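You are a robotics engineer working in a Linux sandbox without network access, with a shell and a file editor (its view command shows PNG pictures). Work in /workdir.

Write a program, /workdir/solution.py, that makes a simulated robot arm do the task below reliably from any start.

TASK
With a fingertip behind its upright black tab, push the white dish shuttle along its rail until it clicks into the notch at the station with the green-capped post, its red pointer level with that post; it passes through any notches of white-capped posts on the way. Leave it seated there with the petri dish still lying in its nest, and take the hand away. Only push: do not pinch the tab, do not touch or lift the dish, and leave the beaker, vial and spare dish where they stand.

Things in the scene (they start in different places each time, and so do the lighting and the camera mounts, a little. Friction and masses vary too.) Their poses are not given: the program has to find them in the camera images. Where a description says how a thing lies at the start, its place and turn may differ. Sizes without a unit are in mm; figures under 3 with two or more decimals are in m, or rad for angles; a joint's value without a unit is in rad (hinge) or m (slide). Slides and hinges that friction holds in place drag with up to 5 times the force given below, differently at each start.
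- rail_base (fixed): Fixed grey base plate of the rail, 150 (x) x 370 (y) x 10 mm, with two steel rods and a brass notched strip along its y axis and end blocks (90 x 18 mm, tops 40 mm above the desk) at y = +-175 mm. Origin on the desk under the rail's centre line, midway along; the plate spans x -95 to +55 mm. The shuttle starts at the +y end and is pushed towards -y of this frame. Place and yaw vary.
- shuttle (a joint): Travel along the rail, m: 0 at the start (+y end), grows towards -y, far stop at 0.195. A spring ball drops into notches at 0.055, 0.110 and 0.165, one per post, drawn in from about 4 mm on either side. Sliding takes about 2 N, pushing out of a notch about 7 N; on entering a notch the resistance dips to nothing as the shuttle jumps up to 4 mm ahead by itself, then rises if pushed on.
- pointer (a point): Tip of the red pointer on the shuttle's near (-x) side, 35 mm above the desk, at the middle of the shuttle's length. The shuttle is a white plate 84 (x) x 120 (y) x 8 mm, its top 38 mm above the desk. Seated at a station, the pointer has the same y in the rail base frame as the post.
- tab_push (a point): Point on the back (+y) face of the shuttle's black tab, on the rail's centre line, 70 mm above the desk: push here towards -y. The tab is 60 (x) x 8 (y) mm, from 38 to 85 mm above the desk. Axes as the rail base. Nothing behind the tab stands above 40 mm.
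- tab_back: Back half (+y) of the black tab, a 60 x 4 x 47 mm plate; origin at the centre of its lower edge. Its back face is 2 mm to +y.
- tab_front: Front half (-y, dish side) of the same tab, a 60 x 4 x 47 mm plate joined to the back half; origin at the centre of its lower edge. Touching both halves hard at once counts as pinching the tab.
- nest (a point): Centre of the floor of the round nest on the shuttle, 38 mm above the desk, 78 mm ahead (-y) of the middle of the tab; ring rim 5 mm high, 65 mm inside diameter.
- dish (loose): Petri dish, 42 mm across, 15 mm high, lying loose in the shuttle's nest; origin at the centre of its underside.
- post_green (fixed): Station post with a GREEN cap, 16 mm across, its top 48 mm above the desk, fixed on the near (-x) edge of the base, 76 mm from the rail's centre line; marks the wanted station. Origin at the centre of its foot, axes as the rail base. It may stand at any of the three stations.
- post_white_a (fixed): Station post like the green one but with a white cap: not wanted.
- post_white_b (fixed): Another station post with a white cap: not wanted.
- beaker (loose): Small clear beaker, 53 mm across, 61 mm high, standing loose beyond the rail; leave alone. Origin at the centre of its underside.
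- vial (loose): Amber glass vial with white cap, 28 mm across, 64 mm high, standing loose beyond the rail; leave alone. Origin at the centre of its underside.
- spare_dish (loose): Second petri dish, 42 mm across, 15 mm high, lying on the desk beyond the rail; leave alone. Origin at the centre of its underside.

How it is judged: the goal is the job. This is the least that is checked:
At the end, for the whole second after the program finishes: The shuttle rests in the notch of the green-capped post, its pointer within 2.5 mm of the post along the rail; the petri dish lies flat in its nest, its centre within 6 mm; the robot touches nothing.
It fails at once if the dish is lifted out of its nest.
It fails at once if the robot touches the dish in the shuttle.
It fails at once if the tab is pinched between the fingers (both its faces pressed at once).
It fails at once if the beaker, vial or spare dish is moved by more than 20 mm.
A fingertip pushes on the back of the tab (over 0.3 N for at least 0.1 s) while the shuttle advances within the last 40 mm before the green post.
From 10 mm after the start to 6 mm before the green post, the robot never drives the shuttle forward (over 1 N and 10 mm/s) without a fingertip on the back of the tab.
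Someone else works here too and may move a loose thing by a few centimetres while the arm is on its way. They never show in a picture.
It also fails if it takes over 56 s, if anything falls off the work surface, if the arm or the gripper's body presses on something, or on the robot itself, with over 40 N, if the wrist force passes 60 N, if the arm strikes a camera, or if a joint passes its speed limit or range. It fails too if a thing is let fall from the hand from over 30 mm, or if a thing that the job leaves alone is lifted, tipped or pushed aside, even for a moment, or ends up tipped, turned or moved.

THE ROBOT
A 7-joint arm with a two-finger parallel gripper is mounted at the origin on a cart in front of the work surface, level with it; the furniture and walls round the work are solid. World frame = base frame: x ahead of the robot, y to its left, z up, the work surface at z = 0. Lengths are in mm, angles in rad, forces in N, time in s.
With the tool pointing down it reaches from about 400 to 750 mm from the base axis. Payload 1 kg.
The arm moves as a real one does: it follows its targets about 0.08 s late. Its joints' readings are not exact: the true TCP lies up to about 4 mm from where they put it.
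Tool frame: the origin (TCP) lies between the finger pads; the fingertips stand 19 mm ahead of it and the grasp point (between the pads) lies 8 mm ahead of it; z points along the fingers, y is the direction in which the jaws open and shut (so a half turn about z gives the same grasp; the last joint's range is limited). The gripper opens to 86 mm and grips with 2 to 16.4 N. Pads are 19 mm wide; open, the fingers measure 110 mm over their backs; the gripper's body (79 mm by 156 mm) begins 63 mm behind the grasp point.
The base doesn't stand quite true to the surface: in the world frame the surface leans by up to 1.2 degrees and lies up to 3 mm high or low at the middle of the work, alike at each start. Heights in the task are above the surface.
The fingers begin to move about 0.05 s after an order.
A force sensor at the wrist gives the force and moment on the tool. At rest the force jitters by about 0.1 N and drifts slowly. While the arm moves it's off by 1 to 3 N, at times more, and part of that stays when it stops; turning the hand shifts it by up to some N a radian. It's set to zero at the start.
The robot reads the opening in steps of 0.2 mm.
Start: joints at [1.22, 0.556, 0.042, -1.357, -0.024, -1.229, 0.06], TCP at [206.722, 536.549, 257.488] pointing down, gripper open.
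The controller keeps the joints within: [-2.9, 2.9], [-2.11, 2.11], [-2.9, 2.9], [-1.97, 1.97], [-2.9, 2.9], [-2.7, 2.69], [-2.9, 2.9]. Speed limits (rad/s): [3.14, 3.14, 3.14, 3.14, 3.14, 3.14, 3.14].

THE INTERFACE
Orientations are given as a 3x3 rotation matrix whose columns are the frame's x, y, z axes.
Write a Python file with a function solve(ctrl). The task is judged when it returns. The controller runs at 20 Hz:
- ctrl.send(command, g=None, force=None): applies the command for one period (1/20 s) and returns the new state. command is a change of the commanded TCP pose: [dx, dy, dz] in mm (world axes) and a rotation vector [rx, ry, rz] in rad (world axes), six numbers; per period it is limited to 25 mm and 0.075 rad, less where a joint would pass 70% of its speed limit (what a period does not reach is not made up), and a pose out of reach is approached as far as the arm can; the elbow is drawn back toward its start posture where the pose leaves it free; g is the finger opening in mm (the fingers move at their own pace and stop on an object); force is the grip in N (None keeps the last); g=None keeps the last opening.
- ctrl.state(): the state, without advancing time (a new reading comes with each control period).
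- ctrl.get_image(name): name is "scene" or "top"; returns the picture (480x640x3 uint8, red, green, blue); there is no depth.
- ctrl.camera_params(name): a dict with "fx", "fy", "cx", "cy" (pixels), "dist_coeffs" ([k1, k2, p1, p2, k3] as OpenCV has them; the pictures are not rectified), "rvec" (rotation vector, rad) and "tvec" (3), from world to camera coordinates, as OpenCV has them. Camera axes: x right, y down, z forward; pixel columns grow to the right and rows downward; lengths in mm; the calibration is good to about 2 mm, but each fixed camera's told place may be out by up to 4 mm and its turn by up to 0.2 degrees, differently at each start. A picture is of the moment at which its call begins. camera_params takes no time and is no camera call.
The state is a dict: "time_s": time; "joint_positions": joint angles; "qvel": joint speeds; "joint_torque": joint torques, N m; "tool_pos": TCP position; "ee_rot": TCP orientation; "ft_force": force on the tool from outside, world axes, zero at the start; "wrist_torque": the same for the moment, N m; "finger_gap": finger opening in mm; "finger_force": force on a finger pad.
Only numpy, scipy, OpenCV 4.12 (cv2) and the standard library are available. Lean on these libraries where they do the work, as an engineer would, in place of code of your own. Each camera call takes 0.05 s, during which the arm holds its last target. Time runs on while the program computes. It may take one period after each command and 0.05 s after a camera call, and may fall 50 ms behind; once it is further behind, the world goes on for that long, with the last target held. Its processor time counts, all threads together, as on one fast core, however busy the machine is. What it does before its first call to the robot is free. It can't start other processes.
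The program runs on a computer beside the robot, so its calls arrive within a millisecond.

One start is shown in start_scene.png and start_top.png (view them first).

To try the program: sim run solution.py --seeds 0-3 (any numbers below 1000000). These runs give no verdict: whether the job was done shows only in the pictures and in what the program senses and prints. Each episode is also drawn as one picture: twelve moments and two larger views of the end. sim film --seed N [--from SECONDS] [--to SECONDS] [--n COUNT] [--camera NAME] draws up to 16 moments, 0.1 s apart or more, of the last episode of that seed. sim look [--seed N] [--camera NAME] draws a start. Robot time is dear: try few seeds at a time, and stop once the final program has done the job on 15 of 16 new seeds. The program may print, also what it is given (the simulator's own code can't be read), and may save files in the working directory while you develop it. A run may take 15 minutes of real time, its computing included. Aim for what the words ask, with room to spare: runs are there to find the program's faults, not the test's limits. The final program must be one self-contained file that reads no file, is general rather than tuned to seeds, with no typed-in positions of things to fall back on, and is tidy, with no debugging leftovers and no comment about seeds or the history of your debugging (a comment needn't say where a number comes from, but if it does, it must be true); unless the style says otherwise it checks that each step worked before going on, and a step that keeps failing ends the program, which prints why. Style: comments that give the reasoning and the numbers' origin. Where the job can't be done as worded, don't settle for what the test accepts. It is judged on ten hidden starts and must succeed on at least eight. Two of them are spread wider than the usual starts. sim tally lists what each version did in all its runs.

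View /workdir/start_scene.png

View /workdir/start_top.png

```bash
cd /workdir; ls -la; sim --help; nproc; python3 -c "import cv2,scipy,numpy;print(cv2.__version__,scipy.__version__,numpy.__version__)"
```

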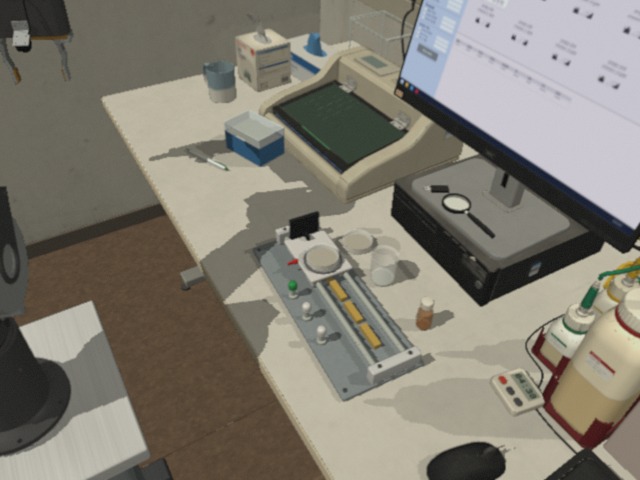

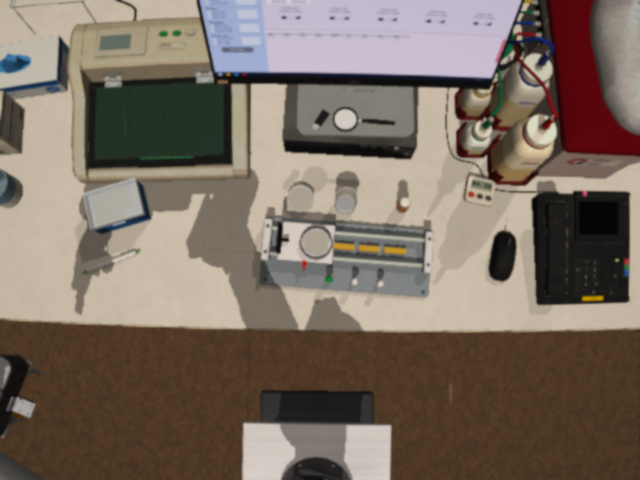

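```text
total 748
drwxr-xr-x  3 agent agent   4096 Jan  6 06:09 .
drwxr-xr-x 23 root  root    4096 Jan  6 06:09 ..
drwxr-xr-x  2 agent agent   4096 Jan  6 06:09 pics
-rw-r--r--  1 agent agent 434244 Jan  1  1970 start_scene.png
-rw-r--r--  1 agent agent 315263 Jan  1  1970 start_top.png
usage: sim [-h] {run,look,film,tally} ...

positional arguments:
  {run,look,film,tally}

options:
  -h, --help            show this help message and exit
4
4.12.0 1.16.1 2.3.5
```

```bash
cd /workdir; sim run --help; sim look --help; sim film --help; mkdir -p data
cat > probe.py <<'E'
import numpy as np, pickle, time, os
def solve(ctrl):
    d={}
    for n in ('scene','top'):
        d[n]=[ctrl.get_image(n) for _ in range(3)]; d[n+'_p']=ctrl.camera_params(n)
    d['s']=ctrl.state()
    k=len(os.listdir('/workdir/data'))
    pickle.dump(d,open('/workdir/data/p_%d.pkl'%time.time_ns(),'wb'))
    print(d['s'],d['scene_p'],d['top_p'])
E
sim run probe.py --seeds 0-7; ls data pics
```

```text
usage: sim run [-h] [--seeds SEEDS] [--film] program

positional arguments:
  program

options:
  -h, --help     show this help message and exit
  --seeds SEEDS
  --film
usage: sim look [-h] [--seed SEED] [--camera CAMERA]

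options:
  -h, --help       show this help message and exit
  --seed SEED
  --camera CAMERA
usage: sim film [-h] [--seed SEED] [--from START] [--to STOP] [--n N]
                [--camera CAMERA]

options:
  -h, --help       show this help message and exit
  --seed SEED
  --from START
  --to STOP
  --n N
  --camera CAMERA
seed 0: ran (1.6 s)
  peaks (forces smoothed over 0.04 s; joint_speed as a share of its limit): {'wrist_N': 0.12, 'joint_speed': 0.0}
  printed:
    {'time_s': 0.3, 'joint_positions': array([ 1.21975393,  0.55581609,  0.04356618, -1.35694871, -0.02156613,
           -1.22949972,  0.06030127]), 'qvel': array([ 0.00302505, -0.00119117,  0.00150134,  0.00029224,  0.00193131,
            0.00112404,  0.00215431]), 'joint_torque': array([-3.46534711e-01, -3.96794216e+01, -1.74364241e+00,  1.26697626e+01,
           -6.40683325e-01,  1.73543988e-02, -3.64341025e-04]), 'tool_pos': array([205.48169234, 537.02092645, 257.30141945]), 'ee_rot': array([[ 3.58915228e-01,  9.33366587e-01, -2.58319990e-03],
           [ 9.33370109e-01, -3.58914764e-01,  6.56990534e-04],
           [-3.13935570e-04, -2.64688548e-03, -9.99996448e-01]]), 'ft_force': array([-0.20427663, -0.13738443, -0.06414515]), 'wrist_torque': array([-0.00717699,  0.00033761,  0.00775191]), 'finger_force': 0.0, 'finger_gap': 85.632} {'fx': 537.858959028825, 'fy': 537.858959028825, 'cx': 320.0773906820767, 'cy': 235.5571639885433, 'dist_coeffs': array([-0.0108787,  0.       ,  0.       ,  0.       ,  0.       ]), 'rvec': array([ 2.24917779, -0.70512655,  0.25751949]), 'tvec': array([-435.17261466,  268.54306526,  810.42247464])} {'fx': 636.4276726170615, 'fy': 636.4276726170615, 'cx': 319.64264549310184, 'cy': 228.4495690648994, 'dist_coeffs': array([-0.22823426,  0.        ,  0.        ,  0.        ,  0.        ]), 'rvec': array([ 2.14205322, -2.13184778,  0.18901477]), 'tvec': array([  26.7045297 ,  559.72640952, 1293.72247219])}
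seed 1: ran (1.6 s)
  peaks (forces smoothed over 0.04 s; joint_speed as a share of its limit): {'wrist_N': 0.12, 'joint_speed': 0.0}
  printed:
    {'time_s': 0.3, 'joint_positions': array([ 1.21975097,  0.55581696,  0.04356649, -1.35695016, -0.02156577,
           -1.22949723,  0.06030206]), 'qvel': array([ 0.00682926, -0.00026799,  0.00357823,  0.00014825,  0.00358426,
            0.00225182,  0.00027863]), 'joint_torque': array([-3.58699123e-01, -3.96851287e+01, -1.74775986e+00,  1.26630405e+01,
           -6.43563633e-01,  1.85087201e-02,  8.25637059e-03]), 'tool_pos': array([205.4830665 , 537.02053403, 257.30040312]), 'ee_rot': array([[ 3.58918570e-01,  9.33365301e-01, -2.58367546e-03],
           [ 9.33368824e-01, -3.58918106e-01,  6.57333998e-04],
           [-3.13795159e-04, -2.64745151e-03, -9.99996446e-01]]), 'ft_force': array([-0.09924336,  0.0478646 ,  0.0029461 ]), 'wrist_torque': array([-0.00340107, -0.0071773 , -0.00153414]), 'finger_force': 0.0, 'finger_gap': 85.632} {'fx': 537.858959028825, 'fy': 537.858959028825, 'cx': 320.0773906820767, 'cy': 235.5571639885433, 'dist_coeffs': array([-0.0108787,  0.       ,  0.       ,  0.       ,  0.       ]), 'rvec': array([ 2.24905225, -0.69431764,  0.28384441]), 'tvec': array([-453.89160807,  286.60445809,  788.16132959])} {'fx': 636.4276726170615, 'fy': 636.4276726170615, 'cx': 319.64264549310184, 'cy': 228.4495690648994, 'dist_coeffs': array([-0.22823426,  0.        ,  0.        ,  0.        ,  0.        ]), 'rvec': array([ 2.13263195, -2.17195298,  0.16865688]), 'tvec': array([  19.17519919,  528.96057723, 1304.01719477])}
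seed 2: ran (1.6 s)
  peaks (forces smoothed over 0.04 s; joint_speed as a share of its limit): {'wrist_N': 0.12, 'joint_speed': 0.0}
  printed:
    {'time_s': 0.3, 'joint_positions': array([ 1.21974699,  0.55581476,  0.04356591, -1.3569493 , -0.02156527,
           -1.22949965,  0.06030129]), 'qvel': array([ 0.00510223, -0.00157505,  0.00048099, -0.00021963,  0.0008323 ,
            0.00231888, -0.00082204]), 'joint_torque': array([-3.52652605e-01, -3.96863639e+01, -1.74450421e+00,  1.26595064e+01,
           -6.49913699e-01,  1.54282710e-02,  2.90806659e-04]), 'tool_pos': array([205.48524918, 537.01931519, 257.30196735]), 'ee_rot': array([[ 3.58922192e-01,  9.33363908e-01, -2.58354156e-03],
           [ 9.33367431e-01, -3.58921726e-01,  6.57961844e-04],
           [-3.13171359e-04, -2.64755066e-03, -9.99996446e-01]]), 'ft_force': array([ 0.05371102, -0.32468808, -0.2027879 ]), 'wrist_torque': array([ 0.00224257,  0.00294577, -0.00352028]), 'finger_force': 0.0, 'finger_gap': 85.632} {'fx': 537.858959028825, 'fy': 537.858959028825, 'cx': 320.0773906820767, 'cy': 235.5571639885433, 'dist_coeffs': array([-0.0108787,  0.       ,  0.       ,  0.       ,  0.       ]), 'rvec': array([ 2.26532607, -0.68290469,  0.28187729]), 'tvec': array([-449.05616589,  257.1989513 ,  816.91608694])} {'fx': 636.4276726170615, 'fy': 636.4276726170615, 'cx': 319.64264549310184, 'cy': 228.4495690648994, 'dist_coeffs': array([-0.22823426,  0.        ,  0.        ,  0.        ,  0.        ]), 'rvec': array([ 2.10583597, -2.16754437,  0.17577801]), 'tvec': array([  32.44590488,  542.71921626, 1322.43944015])}
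seed 3: ran (1.6 s)
  peaks (forces smoothed over 0.04 s; joint_speed as a share of its limit): {'wrist_N': 0.12, 'joint_speed': 0.0}
  printed:
    {'time_s': 0.3, 'joint_positions': array([ 1.2197519 ,  0.55581447,  0.04356508, -1.35694813, -0.02156508,
           -1.2295016 ,  0.06030106]), 'qvel': array([ 3.81304609e-03, -2.07443876e-05,  5.15962754e-03, -2.39952043e-03,
            3.25829388e-03,  5.36121952e-04,  3.40224802e-03]), 'joint_torque': array([-3.55473558e-01, -3.96832432e+01, -1.73864343e+00,  1.26677670e+01,
           -6.46028396e-01,  2.05831889e-02,  5.28636192e-03]), 'tool_pos': array([205.48291477, 537.02004301, 257.30255715]), 'ee_rot': array([[ 3.58918136e-01,  9.33365469e-01, -2.58342885e-03],
           [ 9.33368991e-01, -3.58917671e-01,  6.57377258e-04],
           [-3.13665031e-04, -2.64723699e-03, -9.99996447e-01]]), 'ft_force': array([-0.32375036,  0.15700618, -0.28611848]), 'wrist_torque': array([ 0.00040736,  0.00259366, -0.00118956]), 'finger_force': 0.0, 'finger_gap': 85.632} {'fx': 537.858959028825, 'fy': 537.858959028825, 'cx': 320.0773906820767, 'cy': 235.5571639885433, 'dist_coeffs': array([-0.0108787,  0.       ,  0.       ,  0.       ,  0.       ]), 'rvec': array([ 2.26745384, -0.63078378,  0.28544243]), 'tvec': array([-447.6711285 ,  263.97218681,  812.94251584])} {'fx': 636.4276726170615, 'fy': 636.4276726170615, 'cx': 319.64264549310184, 'cy': 228.4495690648994, 'dist_coeffs': array([-0.22823426,  0.        ,  0.        ,  0.        ,  0.        ]), 'rvec': array([ 2.12991303, -2.15661236,  0.16332761]), 'tvec': array([  25.02628333,  541.91431213, 1321.66637578])}
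seed 4: ran (1.6 s)
  peaks (forces smoothed over 0.04 s; joint_speed as a share of its limit): {'wrist_N': 0.12, 'joint_speed': 0.0}
  printed:
    {'time_s': 0.3, 'joint_positions': array([ 1.2197512 ,  0.55581457,  0.04356593, -1.3569483 , -0.02156601,
           -1.22949948,  0.06030025]), 'qvel': array([ 0.00439826, -0.00034682,  0.0017673 ,  0.00244582,  0.00277654,
           -0.00165989,  0.00070855]), 'joint_torque': array([-3.56909033e-01, -3.96792659e+01, -1.74810796e+00,  1.26670993e+01,
           -6.45586140e-01,  2.25594868e-02, -1.12034839e-03]), 'tool_pos': array([205.48332744, 537.02056711, 257.30243858]), 'ee_rot': array([[ 3.58917075e-01,  9.33365879e-01, -2.58245748e-03],
           [ 9.33369400e-01, -3.58916605e-01,  6.59029156e-04],
           [-3.11771545e-04, -2.64692361e-03, -9.99996448e-01]]), 'ft_force': array([ 0.36591019, -0.34997458,  0.12363317]), 'wrist_torque': array([-0.00175316, -0.00618163,  0.00158927]), 'finger_force': 0.0, 'finger_gap': 85.632} {'fx': 537.858959028825, 'fy': 537.858959028825, 'cx': 320.0773906820767, 'cy': 235.5571639885433, 'dist_coeffs': array([-0.0108787,  0.       ,  0.       ,  0.       ,  0.       ]), 'rvec': array([ 2.28318954, -0.69906556,  0.27910055]), 'tvec': array([-452.35955168,  271.73133444,  810.21064626])} {'fx': 636.4276726170615, 'fy': 636.4276726170615, 'cx': 319.64264549310184, 'cy': 228.4495690648994, 'dist_coeffs': array([-0.22823426,  0.        ,  0.        ,  0.        ,  0.        ]), 'rvec': array([ 2.10529259, -2.17007788,  0.19602651]), 'tvec': array([  23.59621847,  564.34935581, 1286.75697279])}
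seed 5: ran (1.6 s)
  peaks (forces smoothed over 0.04 s; joint_speed as a share of its limit): {'wrist_N': 0.12, 'joint_speed': 0.0}
  printed:
    {'time_s': 0.3, 'joint_positions': array([ 1.2197521 ,  0.55581488,  0.043564  , -1.35694682, -0.02156422,
           -1.2294997 ,  0.06030044]), 'qvel': array([ 0.00584637,  0.00063314,  0.00425124, -0.00096519, -0.00213187,
            0.00070894,  0.00034321]), 'joint_torque': array([-3.55721058e-01, -3.96825159e+01, -1.73717123e+00,  1.26601974e+01,
           -6.40216292e-01,  2.66545540e-02, -5.76842213e-03]), 'tool_pos': array([205.48339532, 537.02088798, 257.30277967]), 'ee_rot': array([[ 3.58918529e-01,  9.33365319e-01, -2.58282457e-03],
           [ 9.33368841e-01, -3.58918057e-01,  6.60102950e-04],
           [-3.10905177e-04, -2.64765115e-03, -9.99996447e-01]]), 'ft_force': array([-0.00272826, -0.19968363, -0.01094018]), 'wrist_torque': array([-0.00759207, -0.00604896,  0.01144465]), 'finger_force': 0.0, 'finger_gap': 85.632} {'fx': 537.858959028825, 'fy': 537.858959028825, 'cx': 320.0773906820767, 'cy': 235.5571639885433, 'dist_coeffs': array([-0.0108787,  0.       ,  0.       ,  0.       ,  0.       ]), 'rvec': array([ 2.22297705, -0.71977376,  0.29171617]), 'tvec': array([-443.99651658,  309.83158818,  774.4775733 ])} {'fx': 636.4276726170615, 'fy': 636.4276726170615, 'cx': 319.64264549310184, 'cy': 228.4495690648994, 'dist_coeffs': array([-0.22823426,  0.        ,  0.        ,  0.        ,  0.        ]), 'rvec': array([ 2.11443627, -2.15209027,  0.19648699]), 'tvec': array([  23.527223  ,  550.74153607, 1317.6131713 ])}
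seed 6: ran (1.6 s)
  peaks (forces smoothed over 0.04 s; joint_speed as a share of its limit): {'wrist_N': 0.12, 'joint_speed': 0.0}
  printed:
    {'time_s': 0.3, 'joint_positions': array([ 1.21975426,  0.55581502,  0.04356593, -1.3569487 , -0.02156509,
           -1.22949879,  0.06030134]), 'qvel': array([0.00388328, 0.00054056, 0.0041613 , 0.00213953, 0.00255677,
           0.00156857, 0.00140923]), 'joint_torque': array([-3.56163656e-01, -3.96893971e+01, -1.73740338e+00,  1.26662190e+01,
           -6.49831633e-01,  2.99428619e-02, -8.44841135e-05]), 'tool_pos': array([205.48144287, 537.02128593, 257.30200656]), 'ee_rot': array([[ 3.58915516e-01,  9.33366476e-01, -2.58336245e-03],
           [ 9.33369999e-01, -3.58915047e-01,  6.59135289e-04],
           [-3.11992871e-04, -2.64780689e-03, -9.99996446e-01]]), 'ft_force': array([-0.18881446, -0.35625057,  0.12110012]), 'wrist_torque': array([-0.00090958, -0.00443176,  0.00016285]), 'finger_force': 0.0, 'finger_gap': 85.632} {'fx': 537.858959028825, 'fy': 537.858959028825, 'cx': 320.0773906820767, 'cy': 235.5571639885433, 'dist_coeffs': array([-0.0108787,  0.       ,  0.       ,  0.       ,  0.       ]), 'rvec': array([ 2.25733071, -0.71220553,  0.26930775]), 'tvec': array([-444.10308428,  301.84680357,  802.55913867])} {'fx': 636.4276726170615, 'fy': 636.4276726170615, 'cx': 319.64264549310184, 'cy': 228.4495690648994, 'dist_coeffs': array([-0.22823426,  0.        ,  0.        ,  0.        ,  0.        ]), 'rvec': array([ 2.16377407, -2.11429777,  0.17279062]), 'tvec': array([  -4.50483293,  538.42254042, 1324.16225262])}
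seed 7: ran (1.6 s)
  peaks (forces smoothed over 0.04 s; joint_speed as a share of its limit): {'wrist_N': 0.12, 'joint_speed': 0.0}
  printed:
    {'time_s': 0.3, 'joint_positions': array([ 1.21975139,  0.55581673,  0.04356462, -1.35694714, -0.02156344,
           -1.2294981 ,  0.060304  ]), 'qvel': array([ 0.00442331,  0.00111867,  0.00159339,  0.00154763,  0.00134906,
            0.00092056, -0.0013729 ]), 'joint_torque': array([-3.50236012e-01, -3.96837779e+01, -1.74518487e+00,  1.26677521e+01,
           -6.42398237e-01,  2.67176861e-02, -4.89905789e-03]), 'tool_pos': array([205.48337709, 537.02122768, 257.30154226]), 'ee_rot': array([[ 3.58922261e-01,  9.33363880e-01, -2.58408425e-03],
           [ 9.33367405e-01, -3.58921789e-01,  6.59917508e-04],
           [-3.11540978e-04, -2.64875910e-03, -9.99996444e-01]]), 'ft_force': array([-0.02129723, -0.05567011,  0.20901697]), 'wrist_torque': array([-0.00051523,  0.00367517, -0.00107509]), 'finger_force': 0.0, 'finger_gap': 85.632} {'fx': 537.858959028825, 'fy': 537.858959028825, 'cx': 320.0773906820767, 'cy': 235.5571639885433, 'dist_coeffs': array([-0.0108787,  0.       ,  0.       ,  0.       ,  0.       ]), 'rvec': array([ 2.21454942, -0.73402469,  0.29952944]), 'tvec': array([-445.68982756,  295.60642136,  787.34127225])} {'fx': 636.4276726170615, 'fy': 636.4276726170615, 'cx': 319.64264549310184, 'cy': 228.4495690648994, 'dist_coeffs': array([-0.22823426,  0.        ,  0.        ,  0.        ,  0.        ]), 'rvec': array([ 2.14299011, -2.17275455,  0.19702224]), 'tvec': array([1.19329074e+00, 5.38374095e+02, 1.29694131e+03])}
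8 run
data:
p_1799215819819123787.pkl
p_1799215820408106995.pkl
p_1799215820484355202.pkl
p_1799215824700919149.pkl
p_1799215842093708150.pkl
p_1799215842140184071.pkl
p_1799215842465338007.pkl
p_1799215845078255894.pkl

pics:
```

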